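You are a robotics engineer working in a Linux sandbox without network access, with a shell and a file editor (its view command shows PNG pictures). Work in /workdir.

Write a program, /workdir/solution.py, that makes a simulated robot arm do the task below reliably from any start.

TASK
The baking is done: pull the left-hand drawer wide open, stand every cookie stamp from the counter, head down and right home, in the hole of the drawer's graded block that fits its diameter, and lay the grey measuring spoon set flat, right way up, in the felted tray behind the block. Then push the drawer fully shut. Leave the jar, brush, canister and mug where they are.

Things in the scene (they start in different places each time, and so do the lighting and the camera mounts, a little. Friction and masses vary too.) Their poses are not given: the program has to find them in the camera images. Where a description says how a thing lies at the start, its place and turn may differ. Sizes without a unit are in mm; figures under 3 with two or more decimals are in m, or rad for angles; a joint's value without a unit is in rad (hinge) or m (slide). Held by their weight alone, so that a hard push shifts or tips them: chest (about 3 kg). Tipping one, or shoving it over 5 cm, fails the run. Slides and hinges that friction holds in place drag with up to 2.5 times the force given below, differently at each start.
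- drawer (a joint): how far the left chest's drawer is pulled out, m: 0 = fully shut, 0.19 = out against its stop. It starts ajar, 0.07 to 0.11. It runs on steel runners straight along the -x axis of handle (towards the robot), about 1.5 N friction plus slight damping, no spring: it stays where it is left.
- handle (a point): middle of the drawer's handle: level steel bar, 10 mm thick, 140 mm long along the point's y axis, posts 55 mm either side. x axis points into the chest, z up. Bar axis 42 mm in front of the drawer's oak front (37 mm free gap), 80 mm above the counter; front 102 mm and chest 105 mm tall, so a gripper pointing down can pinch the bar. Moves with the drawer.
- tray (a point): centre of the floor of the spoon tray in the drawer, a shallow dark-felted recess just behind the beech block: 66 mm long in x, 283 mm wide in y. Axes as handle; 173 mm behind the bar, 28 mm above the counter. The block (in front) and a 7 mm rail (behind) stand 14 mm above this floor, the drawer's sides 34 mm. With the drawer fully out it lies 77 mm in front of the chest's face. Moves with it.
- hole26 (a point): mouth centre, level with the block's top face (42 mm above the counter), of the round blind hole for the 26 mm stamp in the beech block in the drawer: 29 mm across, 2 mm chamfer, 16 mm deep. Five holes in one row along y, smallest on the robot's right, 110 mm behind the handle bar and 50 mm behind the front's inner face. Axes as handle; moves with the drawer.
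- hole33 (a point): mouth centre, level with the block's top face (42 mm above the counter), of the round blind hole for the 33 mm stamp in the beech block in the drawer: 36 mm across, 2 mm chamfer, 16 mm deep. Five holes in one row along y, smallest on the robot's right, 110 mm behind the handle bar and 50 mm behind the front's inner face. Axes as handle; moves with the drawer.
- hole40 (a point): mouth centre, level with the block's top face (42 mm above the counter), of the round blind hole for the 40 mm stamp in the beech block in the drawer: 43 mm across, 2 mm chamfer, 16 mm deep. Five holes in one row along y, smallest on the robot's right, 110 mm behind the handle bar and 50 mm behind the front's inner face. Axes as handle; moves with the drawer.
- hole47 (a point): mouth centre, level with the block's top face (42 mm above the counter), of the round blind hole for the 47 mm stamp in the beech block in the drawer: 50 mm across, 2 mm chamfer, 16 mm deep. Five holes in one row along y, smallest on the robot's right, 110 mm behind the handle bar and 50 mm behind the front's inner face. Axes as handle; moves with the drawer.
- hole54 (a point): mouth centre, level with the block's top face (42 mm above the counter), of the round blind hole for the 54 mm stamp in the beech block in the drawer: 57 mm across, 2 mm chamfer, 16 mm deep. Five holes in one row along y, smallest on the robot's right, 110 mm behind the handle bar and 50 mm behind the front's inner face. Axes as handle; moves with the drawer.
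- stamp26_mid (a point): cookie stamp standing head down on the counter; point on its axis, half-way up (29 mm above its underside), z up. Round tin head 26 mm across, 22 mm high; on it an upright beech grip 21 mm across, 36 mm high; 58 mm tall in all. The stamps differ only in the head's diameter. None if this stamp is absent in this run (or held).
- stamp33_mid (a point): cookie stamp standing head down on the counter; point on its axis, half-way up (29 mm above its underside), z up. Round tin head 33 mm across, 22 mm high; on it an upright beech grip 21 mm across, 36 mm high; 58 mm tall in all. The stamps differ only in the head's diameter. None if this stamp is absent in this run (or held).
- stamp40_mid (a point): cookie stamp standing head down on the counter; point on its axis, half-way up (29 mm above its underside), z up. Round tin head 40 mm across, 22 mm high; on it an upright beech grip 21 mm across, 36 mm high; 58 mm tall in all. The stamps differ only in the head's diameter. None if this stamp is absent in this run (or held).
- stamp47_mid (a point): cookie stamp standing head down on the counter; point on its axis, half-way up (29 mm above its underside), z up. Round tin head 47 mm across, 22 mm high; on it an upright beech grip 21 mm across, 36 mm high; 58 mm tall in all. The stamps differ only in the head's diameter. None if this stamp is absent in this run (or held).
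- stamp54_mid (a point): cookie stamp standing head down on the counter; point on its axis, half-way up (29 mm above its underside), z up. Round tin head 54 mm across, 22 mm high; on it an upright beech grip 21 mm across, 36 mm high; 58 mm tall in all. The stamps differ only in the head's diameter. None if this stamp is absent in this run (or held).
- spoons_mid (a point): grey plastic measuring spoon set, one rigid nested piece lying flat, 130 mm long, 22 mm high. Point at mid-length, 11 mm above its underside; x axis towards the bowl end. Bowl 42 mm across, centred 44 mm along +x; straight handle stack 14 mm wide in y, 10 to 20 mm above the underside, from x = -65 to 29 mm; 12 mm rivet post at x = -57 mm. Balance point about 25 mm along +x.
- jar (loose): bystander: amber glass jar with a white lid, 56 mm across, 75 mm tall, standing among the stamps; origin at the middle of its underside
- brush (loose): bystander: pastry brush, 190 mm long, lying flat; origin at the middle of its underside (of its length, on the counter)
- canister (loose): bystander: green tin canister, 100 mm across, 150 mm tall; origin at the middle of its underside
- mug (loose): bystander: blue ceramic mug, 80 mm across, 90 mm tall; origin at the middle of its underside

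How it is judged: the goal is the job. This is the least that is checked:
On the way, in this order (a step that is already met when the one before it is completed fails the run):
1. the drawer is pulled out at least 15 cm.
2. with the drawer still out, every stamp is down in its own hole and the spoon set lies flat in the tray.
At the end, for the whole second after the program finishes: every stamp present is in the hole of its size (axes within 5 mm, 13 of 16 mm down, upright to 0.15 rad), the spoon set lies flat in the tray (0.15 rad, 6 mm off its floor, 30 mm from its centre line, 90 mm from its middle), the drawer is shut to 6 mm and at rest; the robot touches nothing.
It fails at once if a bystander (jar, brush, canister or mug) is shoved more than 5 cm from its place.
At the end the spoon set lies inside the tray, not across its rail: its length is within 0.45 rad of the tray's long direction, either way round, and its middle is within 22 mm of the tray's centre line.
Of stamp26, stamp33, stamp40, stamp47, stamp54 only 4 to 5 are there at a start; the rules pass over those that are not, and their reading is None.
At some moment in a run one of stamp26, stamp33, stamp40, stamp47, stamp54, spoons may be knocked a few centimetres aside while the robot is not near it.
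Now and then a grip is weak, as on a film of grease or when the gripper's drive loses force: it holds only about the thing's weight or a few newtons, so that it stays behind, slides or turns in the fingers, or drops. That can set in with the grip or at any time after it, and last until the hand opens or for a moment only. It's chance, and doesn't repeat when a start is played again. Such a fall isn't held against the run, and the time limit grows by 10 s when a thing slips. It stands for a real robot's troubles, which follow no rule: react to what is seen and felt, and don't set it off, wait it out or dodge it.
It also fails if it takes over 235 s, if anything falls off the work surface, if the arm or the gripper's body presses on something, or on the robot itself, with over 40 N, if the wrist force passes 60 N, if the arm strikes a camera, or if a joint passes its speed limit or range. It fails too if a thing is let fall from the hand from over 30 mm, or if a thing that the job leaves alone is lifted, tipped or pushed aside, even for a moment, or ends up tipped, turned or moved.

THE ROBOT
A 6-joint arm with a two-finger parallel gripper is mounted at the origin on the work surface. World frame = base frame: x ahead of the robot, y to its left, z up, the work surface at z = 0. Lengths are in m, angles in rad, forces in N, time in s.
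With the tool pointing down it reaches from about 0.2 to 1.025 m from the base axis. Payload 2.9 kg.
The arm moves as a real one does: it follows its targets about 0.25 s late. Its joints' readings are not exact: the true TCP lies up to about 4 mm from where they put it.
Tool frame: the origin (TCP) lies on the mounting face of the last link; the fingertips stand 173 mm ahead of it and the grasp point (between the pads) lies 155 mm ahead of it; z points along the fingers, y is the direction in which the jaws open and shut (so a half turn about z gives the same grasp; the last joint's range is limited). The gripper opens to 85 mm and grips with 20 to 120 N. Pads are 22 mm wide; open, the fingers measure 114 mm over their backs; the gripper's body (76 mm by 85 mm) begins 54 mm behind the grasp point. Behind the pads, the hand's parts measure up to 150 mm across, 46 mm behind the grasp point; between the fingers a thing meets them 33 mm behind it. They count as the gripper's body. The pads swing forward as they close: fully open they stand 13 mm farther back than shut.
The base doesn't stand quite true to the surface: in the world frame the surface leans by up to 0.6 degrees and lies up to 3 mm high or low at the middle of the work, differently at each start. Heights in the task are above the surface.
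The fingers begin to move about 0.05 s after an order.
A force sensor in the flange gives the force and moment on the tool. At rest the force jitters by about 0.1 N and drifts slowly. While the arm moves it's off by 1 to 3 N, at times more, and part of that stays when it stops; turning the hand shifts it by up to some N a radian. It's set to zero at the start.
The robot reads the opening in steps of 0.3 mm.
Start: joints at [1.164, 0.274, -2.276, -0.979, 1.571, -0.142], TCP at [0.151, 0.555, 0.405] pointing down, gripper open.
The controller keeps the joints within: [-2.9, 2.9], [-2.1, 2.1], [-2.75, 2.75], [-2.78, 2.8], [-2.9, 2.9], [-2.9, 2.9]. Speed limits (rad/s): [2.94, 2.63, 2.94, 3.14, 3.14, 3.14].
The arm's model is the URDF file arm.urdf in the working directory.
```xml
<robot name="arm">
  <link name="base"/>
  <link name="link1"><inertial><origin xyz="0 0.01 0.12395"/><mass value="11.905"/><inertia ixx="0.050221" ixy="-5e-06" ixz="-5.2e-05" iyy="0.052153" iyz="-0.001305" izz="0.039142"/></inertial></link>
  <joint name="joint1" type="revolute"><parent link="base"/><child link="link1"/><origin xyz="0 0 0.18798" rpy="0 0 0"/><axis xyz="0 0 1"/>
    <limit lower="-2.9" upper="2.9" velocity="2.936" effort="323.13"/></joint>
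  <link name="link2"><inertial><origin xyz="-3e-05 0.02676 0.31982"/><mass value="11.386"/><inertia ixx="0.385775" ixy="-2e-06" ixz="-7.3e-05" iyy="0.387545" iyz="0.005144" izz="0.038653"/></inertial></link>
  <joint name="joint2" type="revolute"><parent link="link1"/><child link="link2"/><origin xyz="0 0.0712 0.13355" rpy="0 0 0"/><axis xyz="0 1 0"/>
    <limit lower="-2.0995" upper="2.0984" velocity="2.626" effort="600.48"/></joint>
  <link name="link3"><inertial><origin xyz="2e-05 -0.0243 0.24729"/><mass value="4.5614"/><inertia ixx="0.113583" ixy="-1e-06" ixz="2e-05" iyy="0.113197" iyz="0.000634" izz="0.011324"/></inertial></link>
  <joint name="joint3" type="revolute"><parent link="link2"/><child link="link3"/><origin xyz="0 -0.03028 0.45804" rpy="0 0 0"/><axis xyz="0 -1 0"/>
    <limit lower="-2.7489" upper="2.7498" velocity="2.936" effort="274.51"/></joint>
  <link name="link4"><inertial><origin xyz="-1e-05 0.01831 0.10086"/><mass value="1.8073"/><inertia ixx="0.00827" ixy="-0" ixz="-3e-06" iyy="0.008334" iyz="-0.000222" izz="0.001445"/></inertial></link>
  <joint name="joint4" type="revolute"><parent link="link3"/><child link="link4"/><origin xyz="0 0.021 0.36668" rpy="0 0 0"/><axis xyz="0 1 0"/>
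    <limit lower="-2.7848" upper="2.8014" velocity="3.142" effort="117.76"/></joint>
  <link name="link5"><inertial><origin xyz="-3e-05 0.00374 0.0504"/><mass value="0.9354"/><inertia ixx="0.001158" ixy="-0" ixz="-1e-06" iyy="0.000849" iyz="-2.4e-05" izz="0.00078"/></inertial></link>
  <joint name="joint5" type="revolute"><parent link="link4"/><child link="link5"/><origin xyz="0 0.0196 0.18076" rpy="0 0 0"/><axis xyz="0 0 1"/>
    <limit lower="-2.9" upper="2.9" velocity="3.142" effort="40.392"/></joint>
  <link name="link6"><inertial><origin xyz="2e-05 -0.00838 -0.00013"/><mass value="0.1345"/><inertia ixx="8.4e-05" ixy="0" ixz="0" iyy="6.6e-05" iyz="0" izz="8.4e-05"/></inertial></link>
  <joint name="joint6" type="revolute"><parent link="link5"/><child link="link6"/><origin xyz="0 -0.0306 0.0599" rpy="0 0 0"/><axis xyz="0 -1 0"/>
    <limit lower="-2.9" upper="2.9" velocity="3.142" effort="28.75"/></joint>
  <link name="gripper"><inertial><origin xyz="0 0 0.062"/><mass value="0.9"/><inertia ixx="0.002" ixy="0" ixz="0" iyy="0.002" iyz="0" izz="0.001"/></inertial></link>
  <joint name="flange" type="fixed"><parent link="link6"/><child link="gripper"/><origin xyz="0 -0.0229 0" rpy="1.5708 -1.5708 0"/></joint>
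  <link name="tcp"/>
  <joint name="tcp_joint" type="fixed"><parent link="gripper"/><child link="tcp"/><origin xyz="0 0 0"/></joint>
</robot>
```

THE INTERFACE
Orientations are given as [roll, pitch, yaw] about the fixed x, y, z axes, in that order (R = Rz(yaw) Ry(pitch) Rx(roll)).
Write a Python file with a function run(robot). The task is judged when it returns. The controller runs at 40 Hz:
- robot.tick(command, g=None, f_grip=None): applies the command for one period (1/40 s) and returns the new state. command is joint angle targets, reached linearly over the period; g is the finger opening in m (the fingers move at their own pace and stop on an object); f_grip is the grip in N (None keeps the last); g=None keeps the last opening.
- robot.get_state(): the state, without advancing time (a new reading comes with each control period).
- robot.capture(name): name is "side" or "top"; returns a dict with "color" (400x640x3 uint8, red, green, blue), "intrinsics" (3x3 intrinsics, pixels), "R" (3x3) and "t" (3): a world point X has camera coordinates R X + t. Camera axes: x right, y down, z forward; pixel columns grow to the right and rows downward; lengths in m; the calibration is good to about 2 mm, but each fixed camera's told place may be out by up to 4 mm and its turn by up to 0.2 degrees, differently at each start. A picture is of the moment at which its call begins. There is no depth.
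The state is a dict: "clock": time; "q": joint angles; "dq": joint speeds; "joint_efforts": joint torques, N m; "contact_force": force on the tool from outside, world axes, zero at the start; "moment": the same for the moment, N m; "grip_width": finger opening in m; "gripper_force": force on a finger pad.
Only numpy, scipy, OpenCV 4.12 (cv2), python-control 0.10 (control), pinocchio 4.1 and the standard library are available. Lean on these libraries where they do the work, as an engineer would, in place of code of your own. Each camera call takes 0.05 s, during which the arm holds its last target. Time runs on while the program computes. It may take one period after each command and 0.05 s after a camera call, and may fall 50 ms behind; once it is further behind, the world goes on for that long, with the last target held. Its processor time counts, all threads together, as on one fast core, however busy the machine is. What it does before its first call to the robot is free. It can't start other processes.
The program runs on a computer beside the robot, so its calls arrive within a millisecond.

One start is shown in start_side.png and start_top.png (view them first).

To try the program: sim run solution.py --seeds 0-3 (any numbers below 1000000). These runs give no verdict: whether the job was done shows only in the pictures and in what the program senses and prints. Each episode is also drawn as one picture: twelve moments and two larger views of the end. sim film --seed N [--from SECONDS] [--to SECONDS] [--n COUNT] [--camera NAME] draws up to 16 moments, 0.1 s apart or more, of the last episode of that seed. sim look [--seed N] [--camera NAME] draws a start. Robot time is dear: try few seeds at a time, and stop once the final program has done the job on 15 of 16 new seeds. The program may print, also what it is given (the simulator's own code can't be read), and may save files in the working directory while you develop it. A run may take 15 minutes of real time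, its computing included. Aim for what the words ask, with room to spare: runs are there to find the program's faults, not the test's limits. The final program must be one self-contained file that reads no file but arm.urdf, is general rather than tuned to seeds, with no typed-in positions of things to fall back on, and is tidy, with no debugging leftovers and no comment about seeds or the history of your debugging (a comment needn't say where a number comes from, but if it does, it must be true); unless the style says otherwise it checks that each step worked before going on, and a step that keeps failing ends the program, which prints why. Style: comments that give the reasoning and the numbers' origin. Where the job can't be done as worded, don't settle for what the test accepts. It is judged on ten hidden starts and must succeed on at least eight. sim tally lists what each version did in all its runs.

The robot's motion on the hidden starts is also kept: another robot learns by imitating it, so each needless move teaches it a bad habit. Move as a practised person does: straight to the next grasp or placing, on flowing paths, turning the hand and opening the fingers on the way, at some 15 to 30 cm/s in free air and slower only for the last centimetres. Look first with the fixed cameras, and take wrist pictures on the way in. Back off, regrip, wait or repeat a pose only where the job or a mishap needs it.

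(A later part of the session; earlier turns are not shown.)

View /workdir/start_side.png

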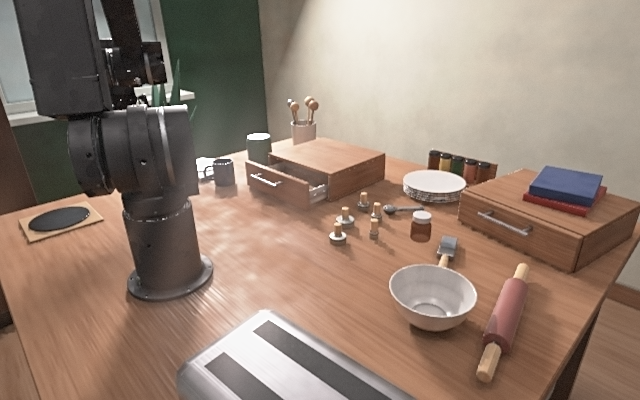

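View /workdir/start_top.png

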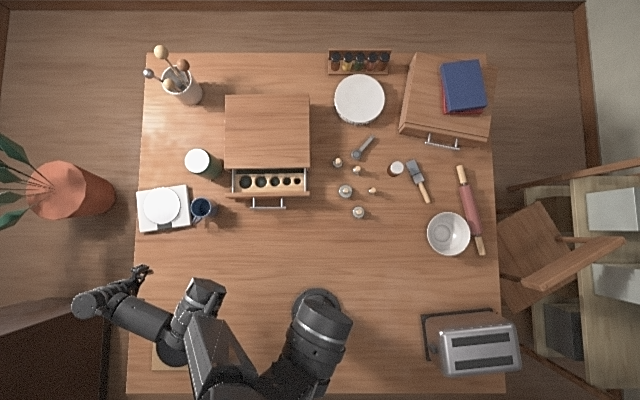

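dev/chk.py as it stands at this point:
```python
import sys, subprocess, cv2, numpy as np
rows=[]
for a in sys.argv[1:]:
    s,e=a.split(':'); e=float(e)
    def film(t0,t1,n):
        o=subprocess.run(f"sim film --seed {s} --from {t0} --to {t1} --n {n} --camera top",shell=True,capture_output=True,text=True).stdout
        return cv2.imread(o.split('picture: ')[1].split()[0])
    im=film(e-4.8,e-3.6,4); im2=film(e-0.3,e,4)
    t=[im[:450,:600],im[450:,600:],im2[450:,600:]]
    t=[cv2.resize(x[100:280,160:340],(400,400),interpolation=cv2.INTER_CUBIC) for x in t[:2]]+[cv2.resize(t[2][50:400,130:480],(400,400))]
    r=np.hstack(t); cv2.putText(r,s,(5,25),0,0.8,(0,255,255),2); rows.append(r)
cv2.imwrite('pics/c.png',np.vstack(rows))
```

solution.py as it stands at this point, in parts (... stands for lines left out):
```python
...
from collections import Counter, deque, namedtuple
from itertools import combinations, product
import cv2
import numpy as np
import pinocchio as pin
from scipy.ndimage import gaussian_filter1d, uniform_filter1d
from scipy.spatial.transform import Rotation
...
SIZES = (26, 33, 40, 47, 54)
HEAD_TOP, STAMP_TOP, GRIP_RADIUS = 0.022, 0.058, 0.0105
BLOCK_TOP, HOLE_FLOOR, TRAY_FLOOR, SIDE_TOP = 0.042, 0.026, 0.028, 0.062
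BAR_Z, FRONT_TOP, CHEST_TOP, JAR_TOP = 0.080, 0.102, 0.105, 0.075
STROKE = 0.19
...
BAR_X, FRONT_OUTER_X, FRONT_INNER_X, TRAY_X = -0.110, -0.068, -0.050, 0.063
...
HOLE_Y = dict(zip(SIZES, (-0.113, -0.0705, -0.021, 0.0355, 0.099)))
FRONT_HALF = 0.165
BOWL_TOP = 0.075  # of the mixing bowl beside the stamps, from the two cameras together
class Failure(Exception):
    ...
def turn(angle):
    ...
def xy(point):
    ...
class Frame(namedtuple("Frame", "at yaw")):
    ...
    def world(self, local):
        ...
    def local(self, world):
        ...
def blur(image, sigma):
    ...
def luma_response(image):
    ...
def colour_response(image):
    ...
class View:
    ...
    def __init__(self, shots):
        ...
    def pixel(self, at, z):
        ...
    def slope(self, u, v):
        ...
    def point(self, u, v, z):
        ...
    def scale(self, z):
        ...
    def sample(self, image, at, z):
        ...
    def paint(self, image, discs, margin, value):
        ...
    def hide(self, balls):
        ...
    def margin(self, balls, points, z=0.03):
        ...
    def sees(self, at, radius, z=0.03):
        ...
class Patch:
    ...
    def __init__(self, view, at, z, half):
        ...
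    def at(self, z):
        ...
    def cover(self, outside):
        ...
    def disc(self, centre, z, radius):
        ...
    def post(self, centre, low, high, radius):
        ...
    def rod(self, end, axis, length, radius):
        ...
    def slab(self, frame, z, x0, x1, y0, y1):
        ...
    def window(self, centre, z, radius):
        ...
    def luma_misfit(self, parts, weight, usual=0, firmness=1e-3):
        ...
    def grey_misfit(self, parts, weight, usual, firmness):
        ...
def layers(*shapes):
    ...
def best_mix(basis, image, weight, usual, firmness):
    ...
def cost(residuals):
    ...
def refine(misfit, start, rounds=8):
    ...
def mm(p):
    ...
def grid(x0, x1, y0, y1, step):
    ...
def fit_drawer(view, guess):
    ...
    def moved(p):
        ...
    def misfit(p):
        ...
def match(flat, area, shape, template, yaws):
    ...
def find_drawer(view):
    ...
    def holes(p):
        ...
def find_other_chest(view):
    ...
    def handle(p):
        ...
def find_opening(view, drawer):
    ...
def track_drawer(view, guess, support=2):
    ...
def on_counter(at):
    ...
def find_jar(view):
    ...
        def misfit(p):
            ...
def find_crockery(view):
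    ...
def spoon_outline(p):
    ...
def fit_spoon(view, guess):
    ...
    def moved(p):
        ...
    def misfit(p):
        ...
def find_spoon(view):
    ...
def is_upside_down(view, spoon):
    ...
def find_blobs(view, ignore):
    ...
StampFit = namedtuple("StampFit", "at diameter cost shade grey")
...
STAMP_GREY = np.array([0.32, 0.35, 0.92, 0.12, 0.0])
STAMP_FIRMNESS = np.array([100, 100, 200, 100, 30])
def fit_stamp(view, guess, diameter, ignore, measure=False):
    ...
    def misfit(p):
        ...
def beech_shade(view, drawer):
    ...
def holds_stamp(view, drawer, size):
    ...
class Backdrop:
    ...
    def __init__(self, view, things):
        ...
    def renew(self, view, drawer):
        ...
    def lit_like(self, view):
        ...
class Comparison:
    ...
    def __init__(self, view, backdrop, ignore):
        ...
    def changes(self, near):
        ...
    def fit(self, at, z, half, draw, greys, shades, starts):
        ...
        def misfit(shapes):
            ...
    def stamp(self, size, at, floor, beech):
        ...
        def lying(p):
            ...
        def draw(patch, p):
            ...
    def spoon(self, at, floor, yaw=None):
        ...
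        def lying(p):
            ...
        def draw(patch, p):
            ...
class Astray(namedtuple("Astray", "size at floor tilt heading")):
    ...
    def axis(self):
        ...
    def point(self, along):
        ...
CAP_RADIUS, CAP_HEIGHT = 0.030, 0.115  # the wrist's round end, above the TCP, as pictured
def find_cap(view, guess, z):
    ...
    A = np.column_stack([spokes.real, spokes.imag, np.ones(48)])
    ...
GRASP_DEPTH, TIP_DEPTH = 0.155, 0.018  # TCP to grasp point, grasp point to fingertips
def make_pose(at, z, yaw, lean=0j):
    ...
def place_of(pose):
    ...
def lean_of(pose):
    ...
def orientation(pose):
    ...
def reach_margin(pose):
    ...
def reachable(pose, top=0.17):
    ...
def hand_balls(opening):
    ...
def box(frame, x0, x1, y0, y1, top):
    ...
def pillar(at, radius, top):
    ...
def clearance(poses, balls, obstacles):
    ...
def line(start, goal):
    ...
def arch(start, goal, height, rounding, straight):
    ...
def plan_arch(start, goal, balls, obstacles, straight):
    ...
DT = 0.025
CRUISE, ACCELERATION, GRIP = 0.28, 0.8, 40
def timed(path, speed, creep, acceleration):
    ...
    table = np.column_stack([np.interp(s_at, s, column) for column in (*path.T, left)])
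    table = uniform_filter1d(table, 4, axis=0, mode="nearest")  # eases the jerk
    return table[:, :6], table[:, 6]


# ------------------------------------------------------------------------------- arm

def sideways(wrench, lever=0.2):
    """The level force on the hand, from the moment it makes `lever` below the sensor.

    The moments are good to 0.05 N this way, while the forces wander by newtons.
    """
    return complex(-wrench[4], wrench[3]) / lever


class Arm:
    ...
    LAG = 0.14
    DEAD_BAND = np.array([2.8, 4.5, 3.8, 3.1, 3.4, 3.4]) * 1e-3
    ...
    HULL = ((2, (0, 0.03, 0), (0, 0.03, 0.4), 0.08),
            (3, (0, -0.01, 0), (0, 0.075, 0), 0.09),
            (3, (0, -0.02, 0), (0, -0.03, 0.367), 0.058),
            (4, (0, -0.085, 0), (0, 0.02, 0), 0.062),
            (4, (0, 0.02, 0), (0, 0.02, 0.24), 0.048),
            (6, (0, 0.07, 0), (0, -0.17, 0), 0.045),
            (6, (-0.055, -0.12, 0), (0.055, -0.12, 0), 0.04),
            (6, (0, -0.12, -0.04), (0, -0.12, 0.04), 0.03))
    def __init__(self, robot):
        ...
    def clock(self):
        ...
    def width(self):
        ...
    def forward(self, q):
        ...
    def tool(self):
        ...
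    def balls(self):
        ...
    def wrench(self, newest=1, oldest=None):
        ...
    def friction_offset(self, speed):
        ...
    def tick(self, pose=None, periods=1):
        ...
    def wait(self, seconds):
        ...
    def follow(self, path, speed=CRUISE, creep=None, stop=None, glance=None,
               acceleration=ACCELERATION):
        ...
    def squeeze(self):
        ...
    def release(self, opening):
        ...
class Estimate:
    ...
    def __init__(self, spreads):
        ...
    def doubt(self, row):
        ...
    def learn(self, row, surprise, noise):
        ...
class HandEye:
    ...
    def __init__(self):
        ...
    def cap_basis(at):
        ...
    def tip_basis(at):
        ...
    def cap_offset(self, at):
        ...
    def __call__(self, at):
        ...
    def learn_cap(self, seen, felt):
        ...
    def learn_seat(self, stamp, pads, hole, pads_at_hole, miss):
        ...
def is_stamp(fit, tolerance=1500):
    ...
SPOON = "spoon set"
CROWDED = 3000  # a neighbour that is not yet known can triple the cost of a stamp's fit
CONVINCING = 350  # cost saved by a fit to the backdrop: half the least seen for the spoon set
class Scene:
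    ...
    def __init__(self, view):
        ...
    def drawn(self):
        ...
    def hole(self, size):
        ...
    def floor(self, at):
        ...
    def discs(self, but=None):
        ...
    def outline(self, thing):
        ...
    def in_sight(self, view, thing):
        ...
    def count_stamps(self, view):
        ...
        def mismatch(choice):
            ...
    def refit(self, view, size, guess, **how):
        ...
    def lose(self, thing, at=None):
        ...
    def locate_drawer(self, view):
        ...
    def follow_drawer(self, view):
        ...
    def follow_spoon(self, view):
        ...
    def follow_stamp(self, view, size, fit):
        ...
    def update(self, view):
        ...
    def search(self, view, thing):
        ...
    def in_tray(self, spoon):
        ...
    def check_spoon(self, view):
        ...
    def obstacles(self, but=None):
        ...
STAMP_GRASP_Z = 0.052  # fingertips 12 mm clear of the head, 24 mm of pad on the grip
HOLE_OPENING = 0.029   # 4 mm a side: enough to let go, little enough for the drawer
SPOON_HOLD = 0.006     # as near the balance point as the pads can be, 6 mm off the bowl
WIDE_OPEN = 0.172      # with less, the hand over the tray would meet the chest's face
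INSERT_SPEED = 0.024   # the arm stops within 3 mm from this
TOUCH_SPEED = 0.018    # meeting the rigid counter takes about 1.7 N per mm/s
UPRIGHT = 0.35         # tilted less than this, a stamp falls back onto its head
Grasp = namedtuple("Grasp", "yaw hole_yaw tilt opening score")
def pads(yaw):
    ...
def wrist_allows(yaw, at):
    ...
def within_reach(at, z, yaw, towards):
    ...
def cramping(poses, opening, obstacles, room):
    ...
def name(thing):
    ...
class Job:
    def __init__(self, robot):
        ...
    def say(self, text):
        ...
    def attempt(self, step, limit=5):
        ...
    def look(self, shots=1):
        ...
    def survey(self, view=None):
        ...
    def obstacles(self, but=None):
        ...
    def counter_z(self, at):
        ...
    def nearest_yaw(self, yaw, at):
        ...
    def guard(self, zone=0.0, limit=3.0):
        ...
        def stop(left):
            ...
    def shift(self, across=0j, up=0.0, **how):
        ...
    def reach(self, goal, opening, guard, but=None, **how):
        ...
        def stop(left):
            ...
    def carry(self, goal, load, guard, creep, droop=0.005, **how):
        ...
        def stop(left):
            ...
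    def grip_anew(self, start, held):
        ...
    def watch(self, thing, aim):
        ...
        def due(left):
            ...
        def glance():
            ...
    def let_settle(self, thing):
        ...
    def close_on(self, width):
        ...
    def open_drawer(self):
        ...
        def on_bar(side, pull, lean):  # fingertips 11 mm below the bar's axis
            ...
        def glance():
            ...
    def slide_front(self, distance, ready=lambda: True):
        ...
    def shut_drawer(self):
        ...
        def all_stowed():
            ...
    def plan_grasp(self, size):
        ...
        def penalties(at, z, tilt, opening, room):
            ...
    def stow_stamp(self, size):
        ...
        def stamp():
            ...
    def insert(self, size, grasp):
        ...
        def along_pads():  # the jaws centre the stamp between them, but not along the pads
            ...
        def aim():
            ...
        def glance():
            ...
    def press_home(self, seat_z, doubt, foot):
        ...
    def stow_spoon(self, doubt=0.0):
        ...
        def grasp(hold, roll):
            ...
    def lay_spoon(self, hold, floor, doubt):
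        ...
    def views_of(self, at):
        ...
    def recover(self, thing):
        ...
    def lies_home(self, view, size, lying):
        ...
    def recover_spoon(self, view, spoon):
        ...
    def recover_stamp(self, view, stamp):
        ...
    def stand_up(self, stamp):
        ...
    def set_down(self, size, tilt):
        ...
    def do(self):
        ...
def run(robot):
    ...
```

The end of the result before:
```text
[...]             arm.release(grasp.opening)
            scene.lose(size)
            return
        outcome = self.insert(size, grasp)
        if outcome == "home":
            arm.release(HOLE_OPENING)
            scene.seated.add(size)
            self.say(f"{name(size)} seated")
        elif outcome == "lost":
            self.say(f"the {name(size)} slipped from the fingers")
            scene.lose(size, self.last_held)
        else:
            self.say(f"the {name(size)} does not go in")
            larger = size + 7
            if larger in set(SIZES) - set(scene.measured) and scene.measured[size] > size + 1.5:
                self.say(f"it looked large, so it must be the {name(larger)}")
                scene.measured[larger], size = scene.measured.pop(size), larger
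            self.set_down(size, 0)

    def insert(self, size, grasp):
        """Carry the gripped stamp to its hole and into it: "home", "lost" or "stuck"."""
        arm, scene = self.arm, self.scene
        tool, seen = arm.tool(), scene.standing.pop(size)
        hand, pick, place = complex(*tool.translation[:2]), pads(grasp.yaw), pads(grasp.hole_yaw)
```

```bash
cd /workdir; cat > dev/zoom.py <<'E'
import sys, subprocess, cv2, numpy as np
s,cam=sys.argv[1:3]; x0,y0,w,h=map(int,sys.argv[3:7]); out=[]
for t in sys.argv[7:]:
    o=subprocess.run(f"sim film --seed {s} --from {t} --to {float(t)+0.1} --n 1 --camera {cam}",shell=True,capture_output=True,text=True).stdout
    im=cv2.imread(o.split('picture: ')[1].split()[0])
    x=cv2.resize(im[y0:y0+h,x0:x0+w],(400,int(400*h/w)),interpolation=cv2.INTER_CUBIC); cv2.putText(x,t,(5,25),0,0.8,(0,255,255),2); out.append(x)
while len(out)%3: out.append(out[0]*0)
cv2.imwrite('pics/c.png',np.vstack([np.hstack(out[i:i+3]) for i in range(0,len(out),3)]))
E
python3 dev/zoom.py 205 top 330 175 90 75 0 14 16 17.5 18.2 19.5 20.1 23 ; cp pics/c.png pics/c1.png
python3 dev/zoom.py 207 side 170 110 150 125 4.6 4.8 4.9 5.0 5.1 5.3; cp pics/c.png pics/c2.png
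python3 dev/zoom.py 205 side 330 180 160 130 20.4 20.6 20.8 21.0 21.2 21.5; cp pics/c.png pics/c3.png
```

View /workdir/pics/c1.png

View /workdir/pics/c2.png

View /workdir/pics/c3.png

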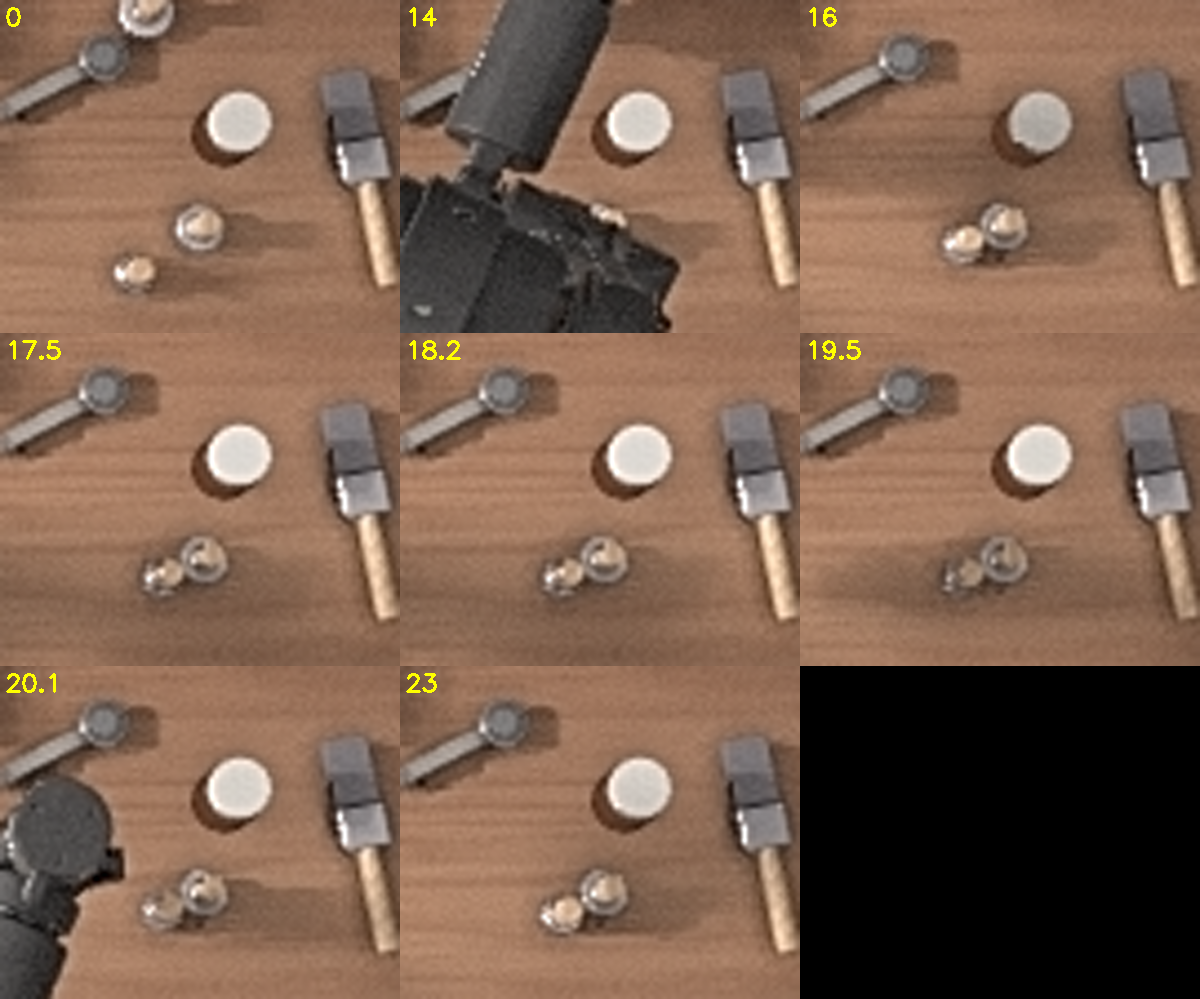

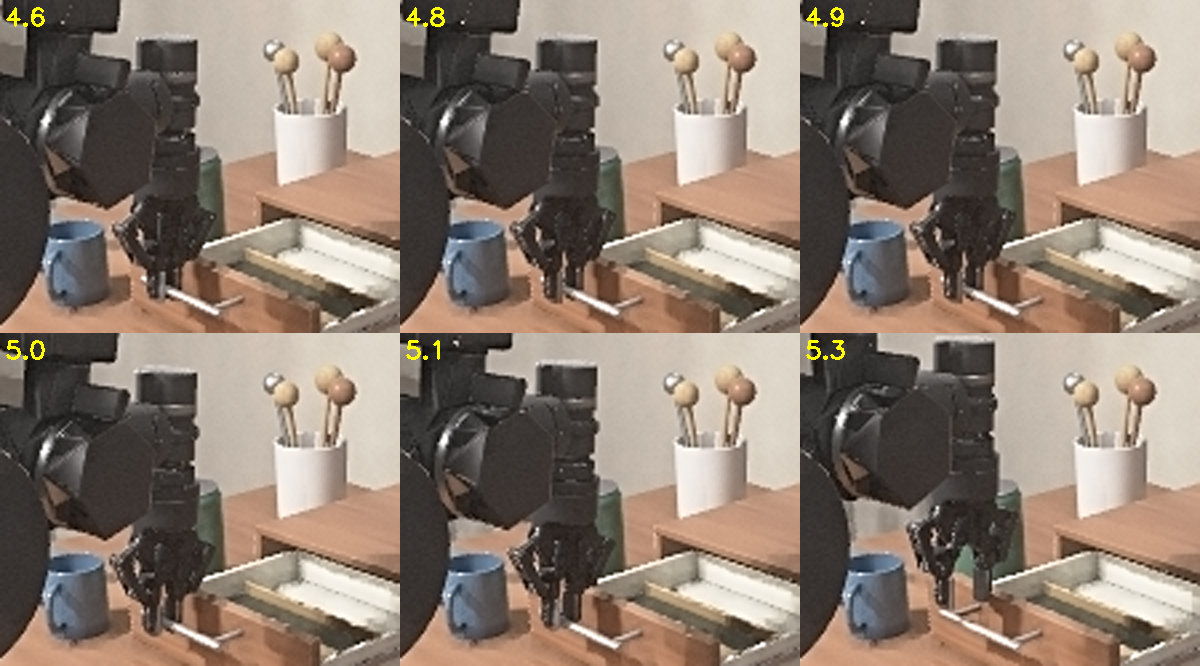

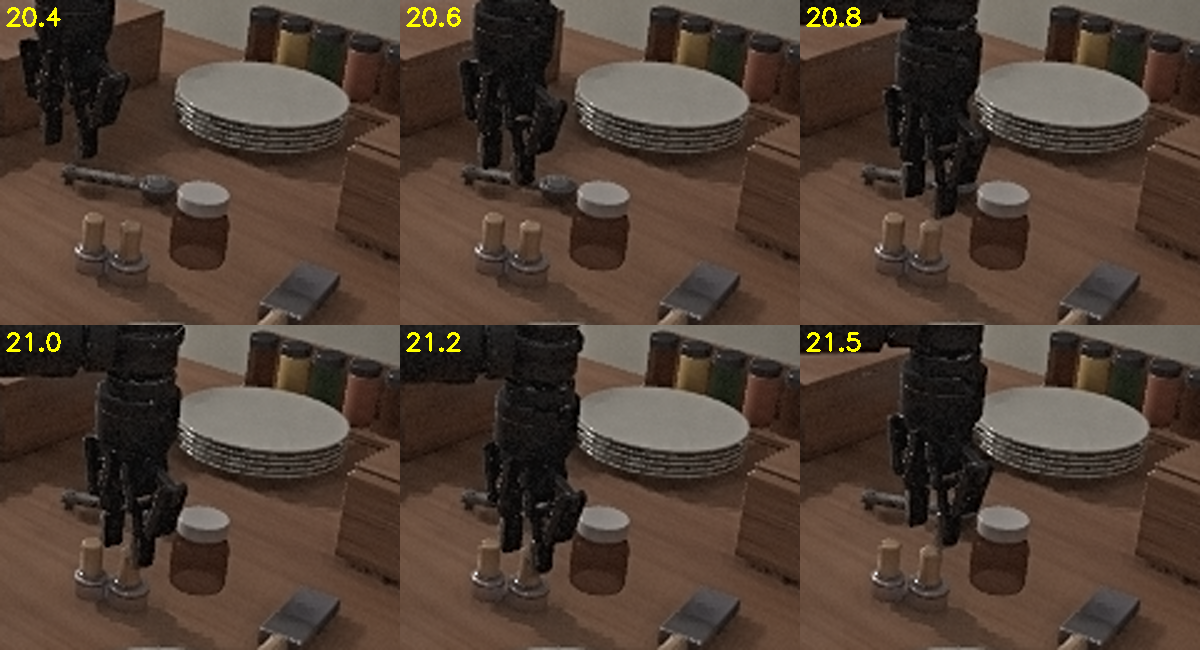

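```bash
cd /workdir; sim run dev/run.py --seeds 205,207 2>&1 | cut -c1-200; cat dev/pl.py; sed -n '/^class Arm/,$p' dev/c_arm.py
```

```text
seed 205: ran (47.02 s, 0.09 s of it while the program computed)
  peaks (forces smoothed over 0.04 s; joint_speed as a share of its limit): {'wrist_N': 16.09, 'joint_speed': 0.44}
  printed:
      0.0 s  stamps on the counter: [33, 40, 47, 54]
      4.8 s  handle drawn out to 186 mm
      7.6 s  the grip has gone weak
            miss (0.3-0j)
     12.6 s  54 mm stamp seated
     12.6 s  moved: 40 mm stamp, 33 mm stamp
            miss (0.2-0.2j)
     19.8 s  47 mm stamp seated
            miss (-1.2-1.1j)
     27.4 s  40 mm stamp seated
            miss (-2.9+0.6j)
     35.2 s  33 mm stamp seated
     40.7 s  spoon set laid in the tray
            front touch 180.9 -1.1
     45.7 s  the drawer is shut
    rec 713905
seed 207: ran (41.78 s, 0.13 s of it while the program computed)
  peaks (forces smoothed over 0.04 s; joint_speed as a share of its limit): {'wrist_N': 12.17, 'joint_speed': 0.56}
  printed:
      0.0 s  stamps on the counter: [26, 40, 47, 54]
      4.7 s  handle drawn out to 186 mm
            miss (0.1-0j)
     10.7 s  54 mm stamp seated
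            miss (0.1+0j)
     16.8 s  47 mm stamp seated
            miss (-1.2-0.1j)
     23.3 s  40 mm stamp seated
            miss (-1.5+0.3j)
     29.5 s  26 mm stamp seated
     35.4 s  spoon set laid in the tray
            front touch 188.0 -2.8
     40.5 s  the drawer is shut
    rec 805172
seed 205 drawn, picture: /workdir/pics/film_66_205.png
seed 207 drawn, picture: /workdir/pics/film_66_207.png
2 run
import pickle,numpy as np,sys
import matplotlib; matplotlib.use('Agg'); import matplotlib.pyplot as plt
X,shots=pickle.load(open(f'/workdir/data/r_{sys.argv[1]}.pkl','rb'))
if len(sys.argv)>2: X=X[(X[:,0]>float(sys.argv[2]))&(X[:,0]<float(sys.argv[3]))]
t=X[:,0]
f,a=plt.subplots(6,1,figsize=(20,15),sharex=True)
a[0].plot(t,X[:,7:10]);a[0].plot(t,X[:,4]/10,'k');a[1].plot(t,np.array([X[:,7+k]-np.interp(t-.1,t,X[:,1+k]) for k in range(3)]).T*1e3);a[1].set_ylim(-6,6)
a[2].plot(t[1:],np.linalg.norm(np.diff(X[:,7:10],axis=0),axis=1)/np.diff(t));a[3].plot(t,X[:,10:13]);a[4].plot(t,X[:,[16,18]]*1e3);a[4].plot(t,X[:,17]);a[5].plot(t,X[:,9]*1e3)
for s in shots:
    if t[0]<s[1]<t[-1]: a[2].axvline(s[1],c='r',lw=.5)
for x in a:x.grid()
plt.tight_layout();plt.savefig('/workdir/pics/a.png',dpi=90)
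class Arm:
    """Streams poses of the grasp point and keeps the sensors' recent readings.

    Logged motion shows the joints following 0.1 s late through a 0.14 s lag, with a
    friction dead band that an integrator works off at 5/s.  The commands undo the lag
    and most of the dead band, so millimetre moves happen and stops are prompt.
    """
    LAG = 0.14
    DEAD_BAND = np.array([2.8, 4.5, 3.8, 3.1, 3.4, 3.4]) * 1e-3
    # Capsules round the arm, sized from the pictures: joint, two ends in its frame, radius.
    HULL = ((2, (0, 0.03, 0), (0, 0.03, 0.4), 0.08),
            (3, (0, -0.01, 0), (0, 0.075, 0), 0.09),
            (3, (0, -0.02, 0), (0, -0.03, 0.367), 0.058),
            (4, (0, -0.085, 0), (0, 0.02, 0), 0.062),
            (4, (0, 0.02, 0), (0, 0.02, 0.24), 0.048),
            (6, (0, 0.07, 0), (0, -0.17, 0), 0.045),
            (6, (-0.055, -0.12, 0), (0.055, -0.12, 0), 0.04),
            (6, (0, -0.12, -0.04), (0, -0.12, 0.04), 0.03))

    def __init__(self, robot):
        self.model = pin.buildModelFromUrdf("arm.urdf")
        tcp = self.model.frames[self.model.getFrameId("tcp")]
        grasp = tcp.placement * pin.SE3(np.eye(3), np.array([0, 0, GRASP_DEPTH]))
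        self.frame = self.model.addFrame(
            pin.Frame("grasp", tcp.parentJoint, grasp, pin.FrameType.OP_FRAME))
        self.data = self.model.createData()
        self.robot, self.state = robot, robot.get_state()
        self.q = np.array(self.state["q"])
        self.moved = self.offset = self.integral = self.observed = np.zeros(6)
        self.sent = deque([self.q] * 5, maxlen=5)  # targets of the last 0.1 s
        self.wrenches = deque([np.zeros(6)] * 16, maxlen=16)
        tool = self.forward(self.q)
        self.pose = np.array([*tool.translation, np.arctan2(*tool.rotation[1::-1, 1]), 0, 0])
        self.opening = 0.085

    @property
    def clock(self):
        return self.state["clock"]

    @property
    def width(self):
        return self.state["grip_width"]

    def forward(self, q):
        pin.framesForwardKinematics(self.model, self.data, np.asarray(q))
        return self.data.oMf[self.frame].copy()

    def tool(self):
        """Where the joints' readings put the grasp point."""
        return self.forward(self.state["q"])

    def balls(self):
        """Balls (x, y, z, radius) that enclose the arm, to mask it in pictures."""
        self.tool()
        return np.array([(*self.data.oMi[joint].act(p), radius) for joint, a, b, radius in self.HULL
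                         for p in np.linspace(a, b, 6)])

    def wrench(self, newest=1, oldest=None):
        """Force and moment, averaged from `oldest` to `newest` periods ago."""
        return np.mean([self.wrenches[-k] for k in range(newest, (oldest or newest) + 1)], 0)

    def friction_offset(self, speed):
        """What each joint's target needs in addition to carry it through its dead band.

        That is the dead band less the servo's integrator, which is predicted while a
        joint is driven and observed while it is not.  It rests in contact and at speed.
        """
        wrench, band = self.wrench(), self.DEAD_BAND
        slow = abs(speed).max() < 0.3
        rate = 5 * DT * (slow and wrench[2] < 4 and abs(sideways(wrench)) < 2)
        error = self.sent[0] - self.state["q"]
        load = np.clip(self.observed + (1 + rate) * error, -band, band)
        self.observed = np.where(abs(self.moved) > 1e-4, band * np.sign(self.moved), load) - error
        driven = np.minimum(1, abs(speed) / 0.006)
        needed = driven * (band * np.sign(speed) - self.integral)
        self.integral = (self.integral + (rate * self.offset if slow else 0.2 * needed)
                         + 0.25 * (1 - driven) * (self.observed - self.integral))
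        return needed

    def tick(self, pose=None, periods=1):
        self.pose = self.pose if pose is None else pose
        rotation, q = orientation(self.pose)[0], self.q
        for _ in range(3):
            tool = self.forward(q)
            error = np.concatenate([self.pose[:3] - tool.translation,
                                    pin.log3(rotation @ tool.rotation.T)])
            q = q + np.linalg.solve(pin.computeFrameJacobian(
                self.model, self.data, q, self.frame, pin.LOCAL_WORLD_ALIGNED), error)
        speed = (q - self.q) / (periods * DT)
        offset = (self.offset + self.friction_offset(speed)) / 2
        command = q + offset + self.LAG * (speed + (offset - self.offset) / DT)
        command = np.clip(command, self.model.lowerPositionLimit + 0.002,
                          self.model.upperPositionLimit - 0.002)
        before = np.array(self.state["q"])
        self.state = self.robot.tick(command, self.opening, GRIP)
        self.q, self.offset, self.moved = q, offset, (self.state["q"] - before) / periods
        self.sent.extend(q - speed * DT * k + offset for k in range(periods)[::-1])
        self.wrenches.append(np.concatenate([self.state["contact_force"], self.state["moment"]]))

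    def wait(self, seconds):
        for _ in range(round(seconds / DT)):
            self.tick()

    def follow(self, path, speed=CRUISE, creep=None, stop=None, glance=None,
               acceleration=ACCELERATION):
        """Run along a path; returns what `stop(length left)` said if it ended the move.

        `glance` = (due, look) calls `look` once, when `due(length left)`; the shift of
        the goal that it returns is blended in, and None calls the move off.
        """
        poses, left = timed(np.array(path), speed, creep, acceleration)
        k, periods, verdict = 0, 1, None
        while k < len(poses) and not verdict:
            self.tick(poses[k], periods)
            verdict, periods, rest = stop and stop(left[k]), 1, len(poses) - 1 - k
            if glance and rest > 3 and not verdict and glance[0](left[k]):
                shift, glance, periods = glance[1](), None, 3  # a picture takes two periods
                if shift is None:
                    verdict = "changed"
                else:
                    u = np.minimum(1, np.arange(1, rest + 1) / min(16, rest))
                    poses[k + 1:, :2] += np.outer(u * u * (3 - 2 * u), [shift.real, shift.imag])
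            k += periods
        if verdict in ("changed", "lost", "weak"):  # nothing is in the way, so brake gently
            for at in k - 1 + np.cumsum(np.linspace(0.9, 0.1, 9)):
                self.tick(np.array([np.interp(at, np.arange(len(poses)), p) for p in poses.T]))
        return verdict

    def squeeze(self):
        """Close until the fingers stop, on something or on each other."""
        self.opening = 0
        self.wait(0.1)
        for _ in range(30):
            before = self.width
            self.tick()
            pressing = self.state["gripper_force"] > 0 or self.width < 0.002
            if pressing and before - self.width < 0.0005:
                break

    def release(self, opening):
        self.opening = opening
        self.wait(0.125)
```

```bash
cd /workdir; python3 dev/pl.py 805172 0 24; cp pics/a.png pics/a1.png; python3 dev/pl.py 713905 12 32
```

View /workdir/pics/a1.png

View /workdir/pics/a.png

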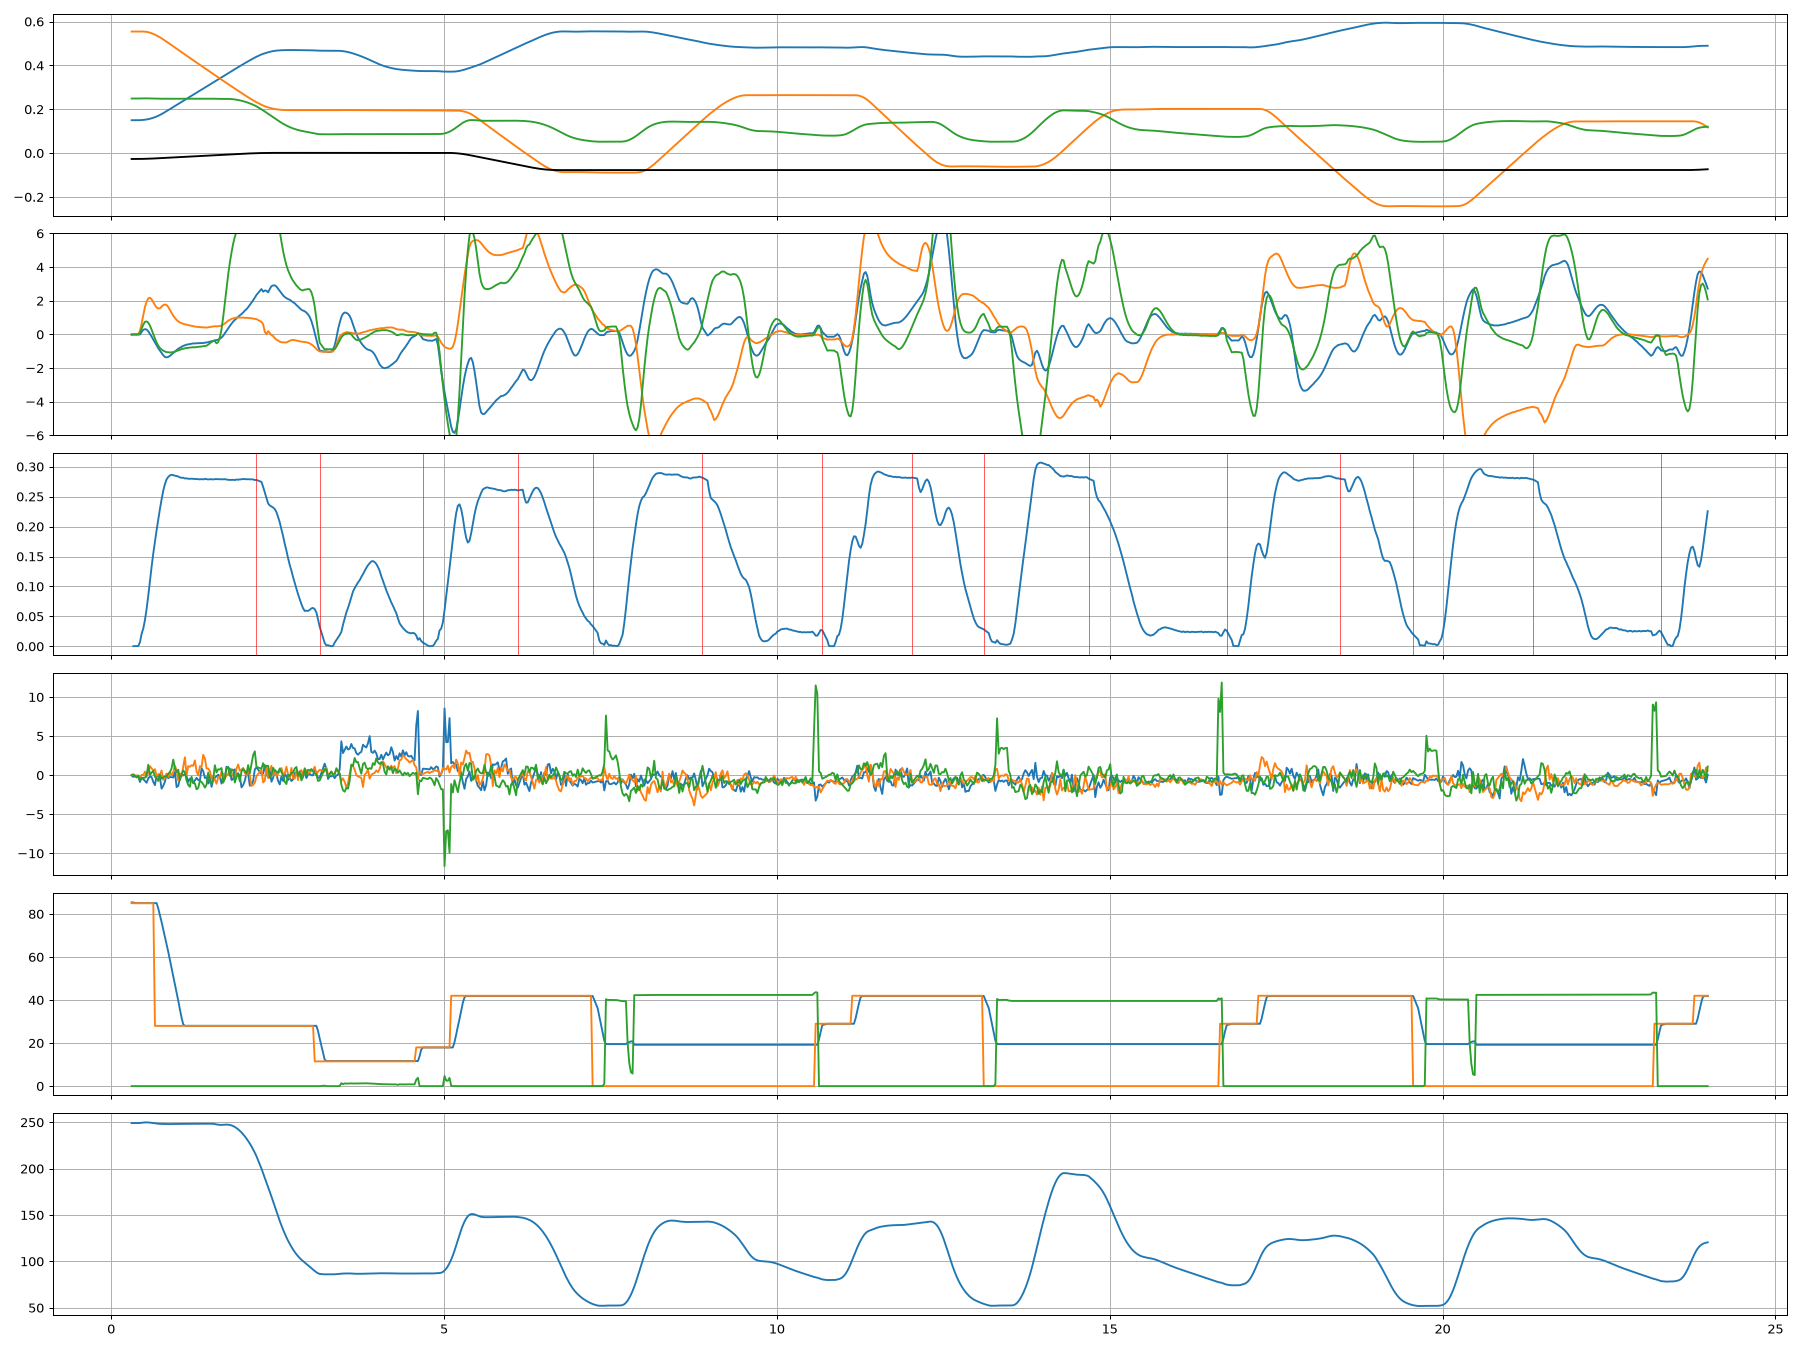

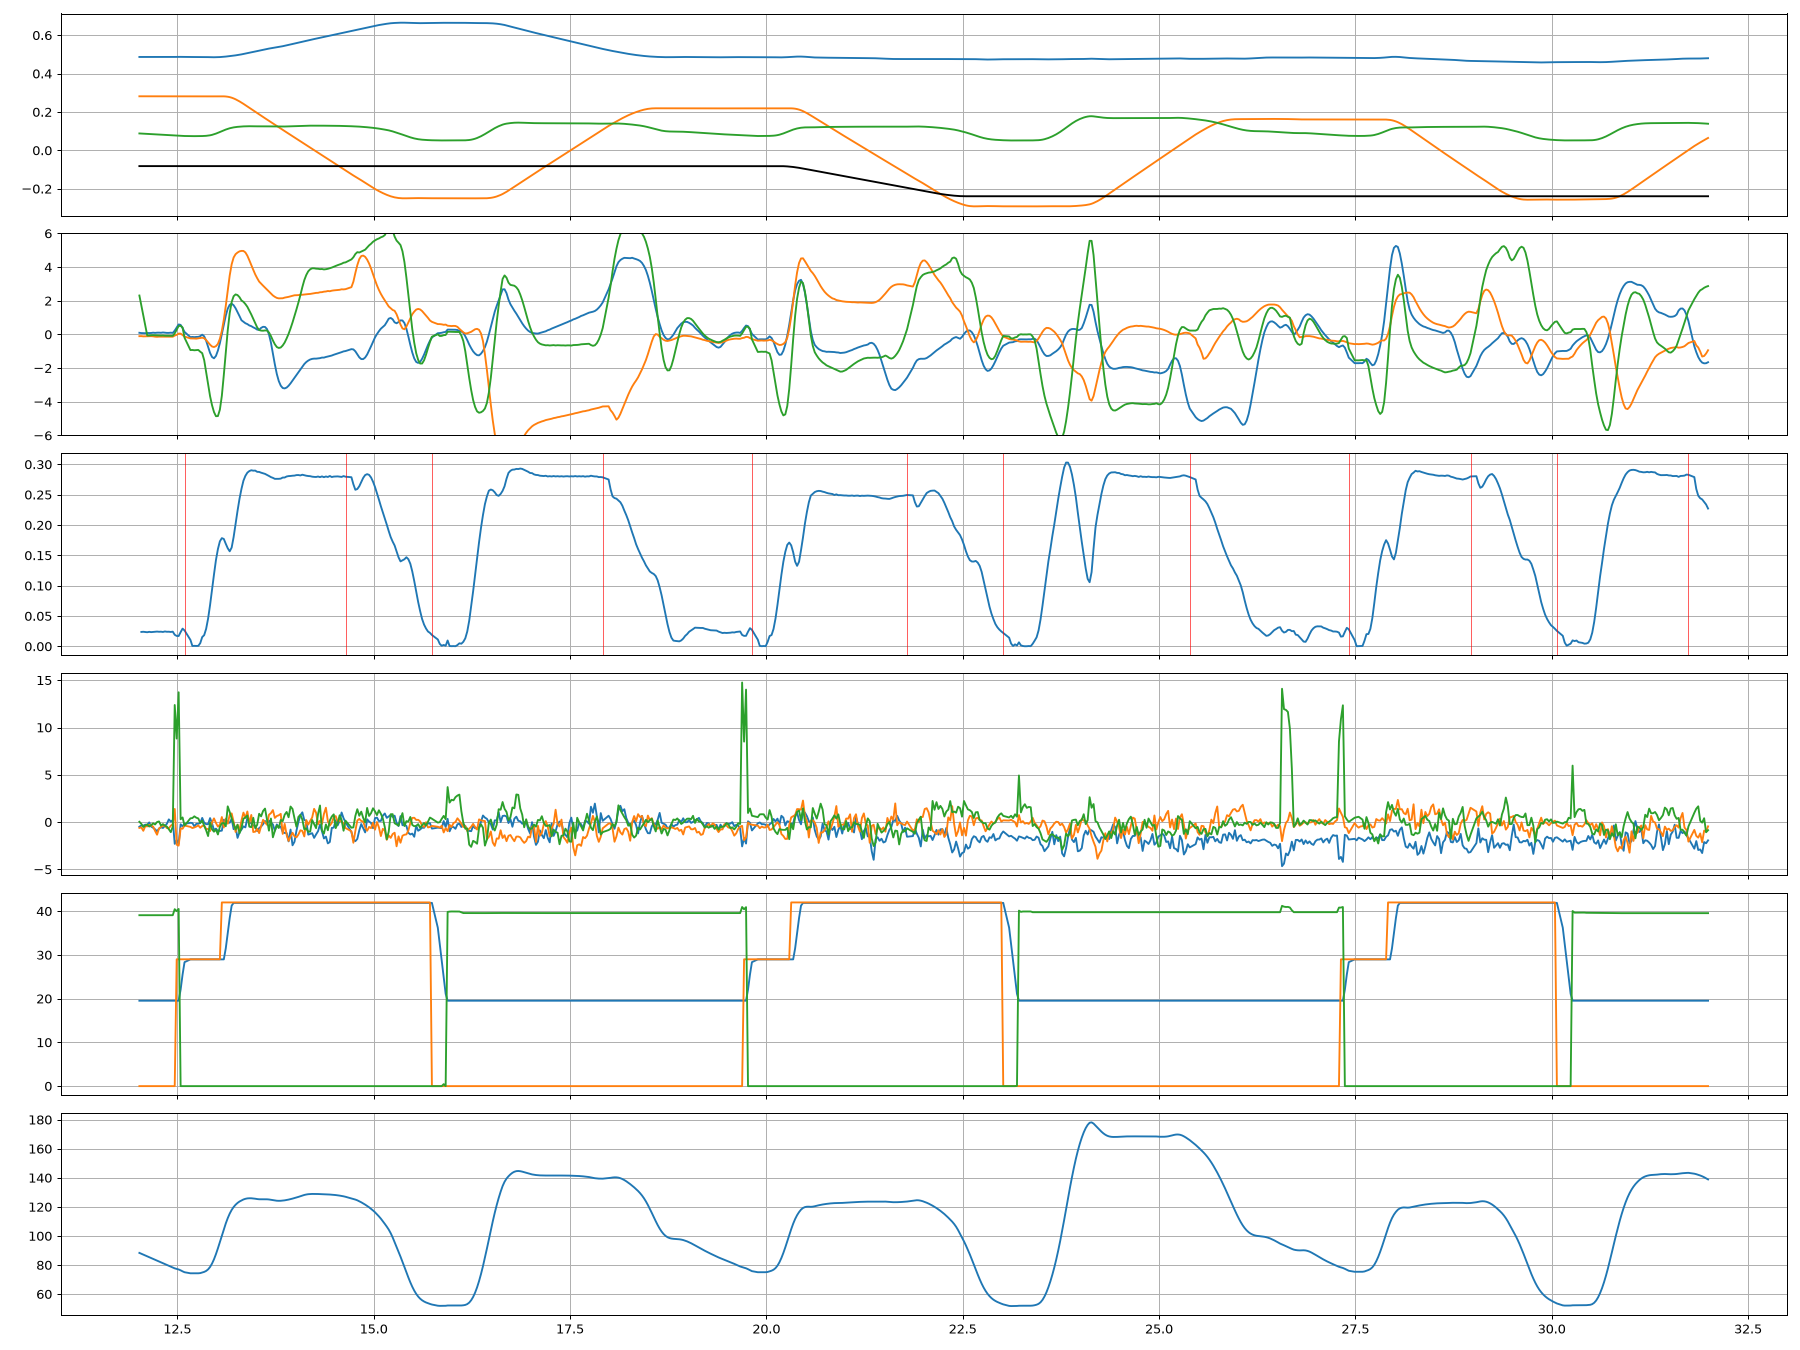

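```bash
cd /workdir; cat dev/rec.py | head -40; grep -n "def sideways" -A8 dev/c_arm.py; cat > dev/t30.py <<'E'
import pickle,numpy as np,glob,os,re
src=open('solution.py').read(); ns={}; exec(src,ns); sideways=ns['sideways']
steps=[]
for f in sorted(glob.glob('data/r_*.pkl'),key=os.path.getmtime):
    try: X,shots=pickle.load(open(f,'rb'))
    except Exception as e: continue
    if X.shape[1]<19: continue
    t=X[:,0]; W=X[:,10:16]; op=X[:,18]
    # leaving the handle
    i=np.where((abs(op[1:]-0.018)<1e-5)&(abs(op[:-1]-0.0115)<1e-5))[0]
    s=''
    if len(i):
        i=i[0]; m=(t>t[i]+0.2)&(t<t[i]+0.9)
        s=f"end-of-pull Fx {W[i-2:i+3,0].max():.1f} leave Fx {W[m,0].min():.1f}..{W[m,0].max():.1f} Fz {W[m,2].min():.1f} x {X[i,1]:.3f} lean {np.hypot(X[i,5],X[i,6]):.2f}"
    js=np.where((op[1:]==0)&((abs(op[:-1]-0.042)<1e-5)|(abs(op[:-1]-0.034)<1e-5)))[0]
    mine=[]
    for j in js:
        if abs(X[j,3]-0.052)>0.001: continue
        k=j
        while X[k,3]<0.092 and k>0: k-=1
        k+=1; calm=W[k-5:k+1].mean(0); b=0
        for n in range(k,j+1):
            st=W[n]-calm; calm=calm+0.1*st; b=max(b,st[2],abs(sideways(st)))
        mine.append(b)
    steps+=mine
    print(f[7:13],s,np.round(mine,1))
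print(len(steps),np.percentile(steps,[50,90,95,99,100]))
E
python3 dev/t30.py
```

```text


# ---- development recorder
import pickle as _pk, os as _os
_run=run
class _Rec:
    def __init__(s,r): s.r=r; s.log=[]; s.shots=[]; s.last=None
    def get_state(s): s.last=s.r.get_state(); return s.last
    def tick(s,c,g=None,f=None):
        s.last=x=s.r.tick(c,g,f); a=_J[0] if _J else None
        s.log.append(np.r_[x['clock'],a.pose,a.forward(x['q']).translation,x['contact_force'],x['moment'],x['grip_width'],x['gripper_force'],g,c,x['q']]); return x
    def capture(s,n):
        c=s.r.capture(n); s.shots.append((n,s.last['clock'],s.last['q'],c)); return c
_J=[]
_init=Arm.__init__
def _i(self,robot): _init(self,robot); _J.append(self)
Arm.__init__=_i
def run(robot):
    r=_Rec(robot)
    try: _run(r)
    finally:
        k=int(abs(np.array(r.shots[0][3]['t'])).sum()*1e7)%1000000
        _pk.dump((np.array(r.log),r.shots),open('data/r_%d.pkl'%k,'wb')); print('rec',k)
173:def sideways(wrench, lever=0.2):
174-    """The level force on the hand, from the moment it makes `lever` below the sensor.
175-
176-    The moments are good to 0.05 N this way, while the forces wander by newtons.
177-    """
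178-    return complex(-wrench[4], wrench[3]) / lever
179-
180-
181-class Arm:
654885 end-of-pull Fx 4.5 leave Fx -0.5..2.2 Fz -2.4 x 0.421 lean 0.03 [0.9 0.9 0.8 1.8 0.9]
545472 end-of-pull Fx 3.2 leave Fx -1.0..0.8 Fz -2.9 x 0.419 lean 0.00 [0.8 0.6 0.3 1.1]
805755 end-of-pull Fx 4.1 leave Fx -0.8..1.8 Fz -1.9 x 0.417 lean 0.00 [0.8 0.9 0.9 1.4]
571364 end-of-pull Fx 1.8 leave Fx -1.7..0.8 Fz -2.5 x 0.391 lean 0.00 [0.8 1.9 0.9 0.8]
851361 end-of-pull Fx 3.0 leave Fx -1.3..1.1 Fz -2.6 x 0.451 lean 0.00 [1.3 0.4 1.  0.8 1. ]
1655.p end-of-pull Fx 5.1 leave Fx -0.5..9.4 Fz -10.2 x 0.386 lean 0.12 [1.6 2.3 1.6 0.6 0.8]
62249. end-of-pull Fx 3.2 leave Fx -2.3..2.8 Fz -4.7 x 0.373 lean 0.15 [1.5 1.  1.2 2.5]
699132 end-of-pull Fx 3.3 leave Fx -1.4..1.5 Fz -1.4 x 0.384 lean 0.03 [1.1 0.6 1.3 0.3]
984838 end-of-pull Fx 1.5 leave Fx -2.8..4.9 Fz -9.1 x 0.337 lean 0.14 [1.2 0.8 0.7 0.9 0.8 0.5 1.2 0.7 0.8]
646489 end-of-pull Fx 3.0 leave Fx -1.6..3.1 Fz -7.6 x 0.352 lean 0.22 [0.9 1.3 1.1 1. ]
713340 end-of-pull Fx 2.9 leave Fx -1.2..3.7 Fz -4.1 x 0.348 lean 0.22 [0.5 1.2 1.4 1.7]
897454 end-of-pull Fx 3.3 leave Fx -1.8..0.8 Fz -1.6 x 0.373 lean 0.00 [0.8 1.1 0.4 0.6]
798363 end-of-pull Fx 3.7 leave Fx -1.8..0.5 Fz -2.0 x 0.426 lean 0.00 [1.3 1.  1.1 0.7 1.1]
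738567 end-of-pull Fx 3.0 leave Fx -1.3..3.8 Fz -5.5 x 0.410 lean 0.03 [0.7 1.1 0.8 0.5 1.4]
1.pkl end-of-pull Fx 1.9 leave Fx -1.9..0.7 Fz -2.0 x 0.381 lean 0.00 [0.7]
485261 end-of-pull Fx 1.8 leave Fx -2.3..0.7 Fz -2.2 x 0.381 lean 0.00 [0.7 1.3 0.4]
805172 end-of-pull Fx 8.2 leave Fx -1.7..8.6 Fz -11.6 x 0.375 lean 0.12 [1.2 0.8 1.9 0.9]
713905 end-of-pull Fx 2.8 leave Fx -1.0..4.5 Fz -7.9 x 0.374 lean 0.12 [0.8 1.  0.9 0.3]
78 [0.91799562 1.52795327 1.81550771 2.33734342 2.48123035]
```

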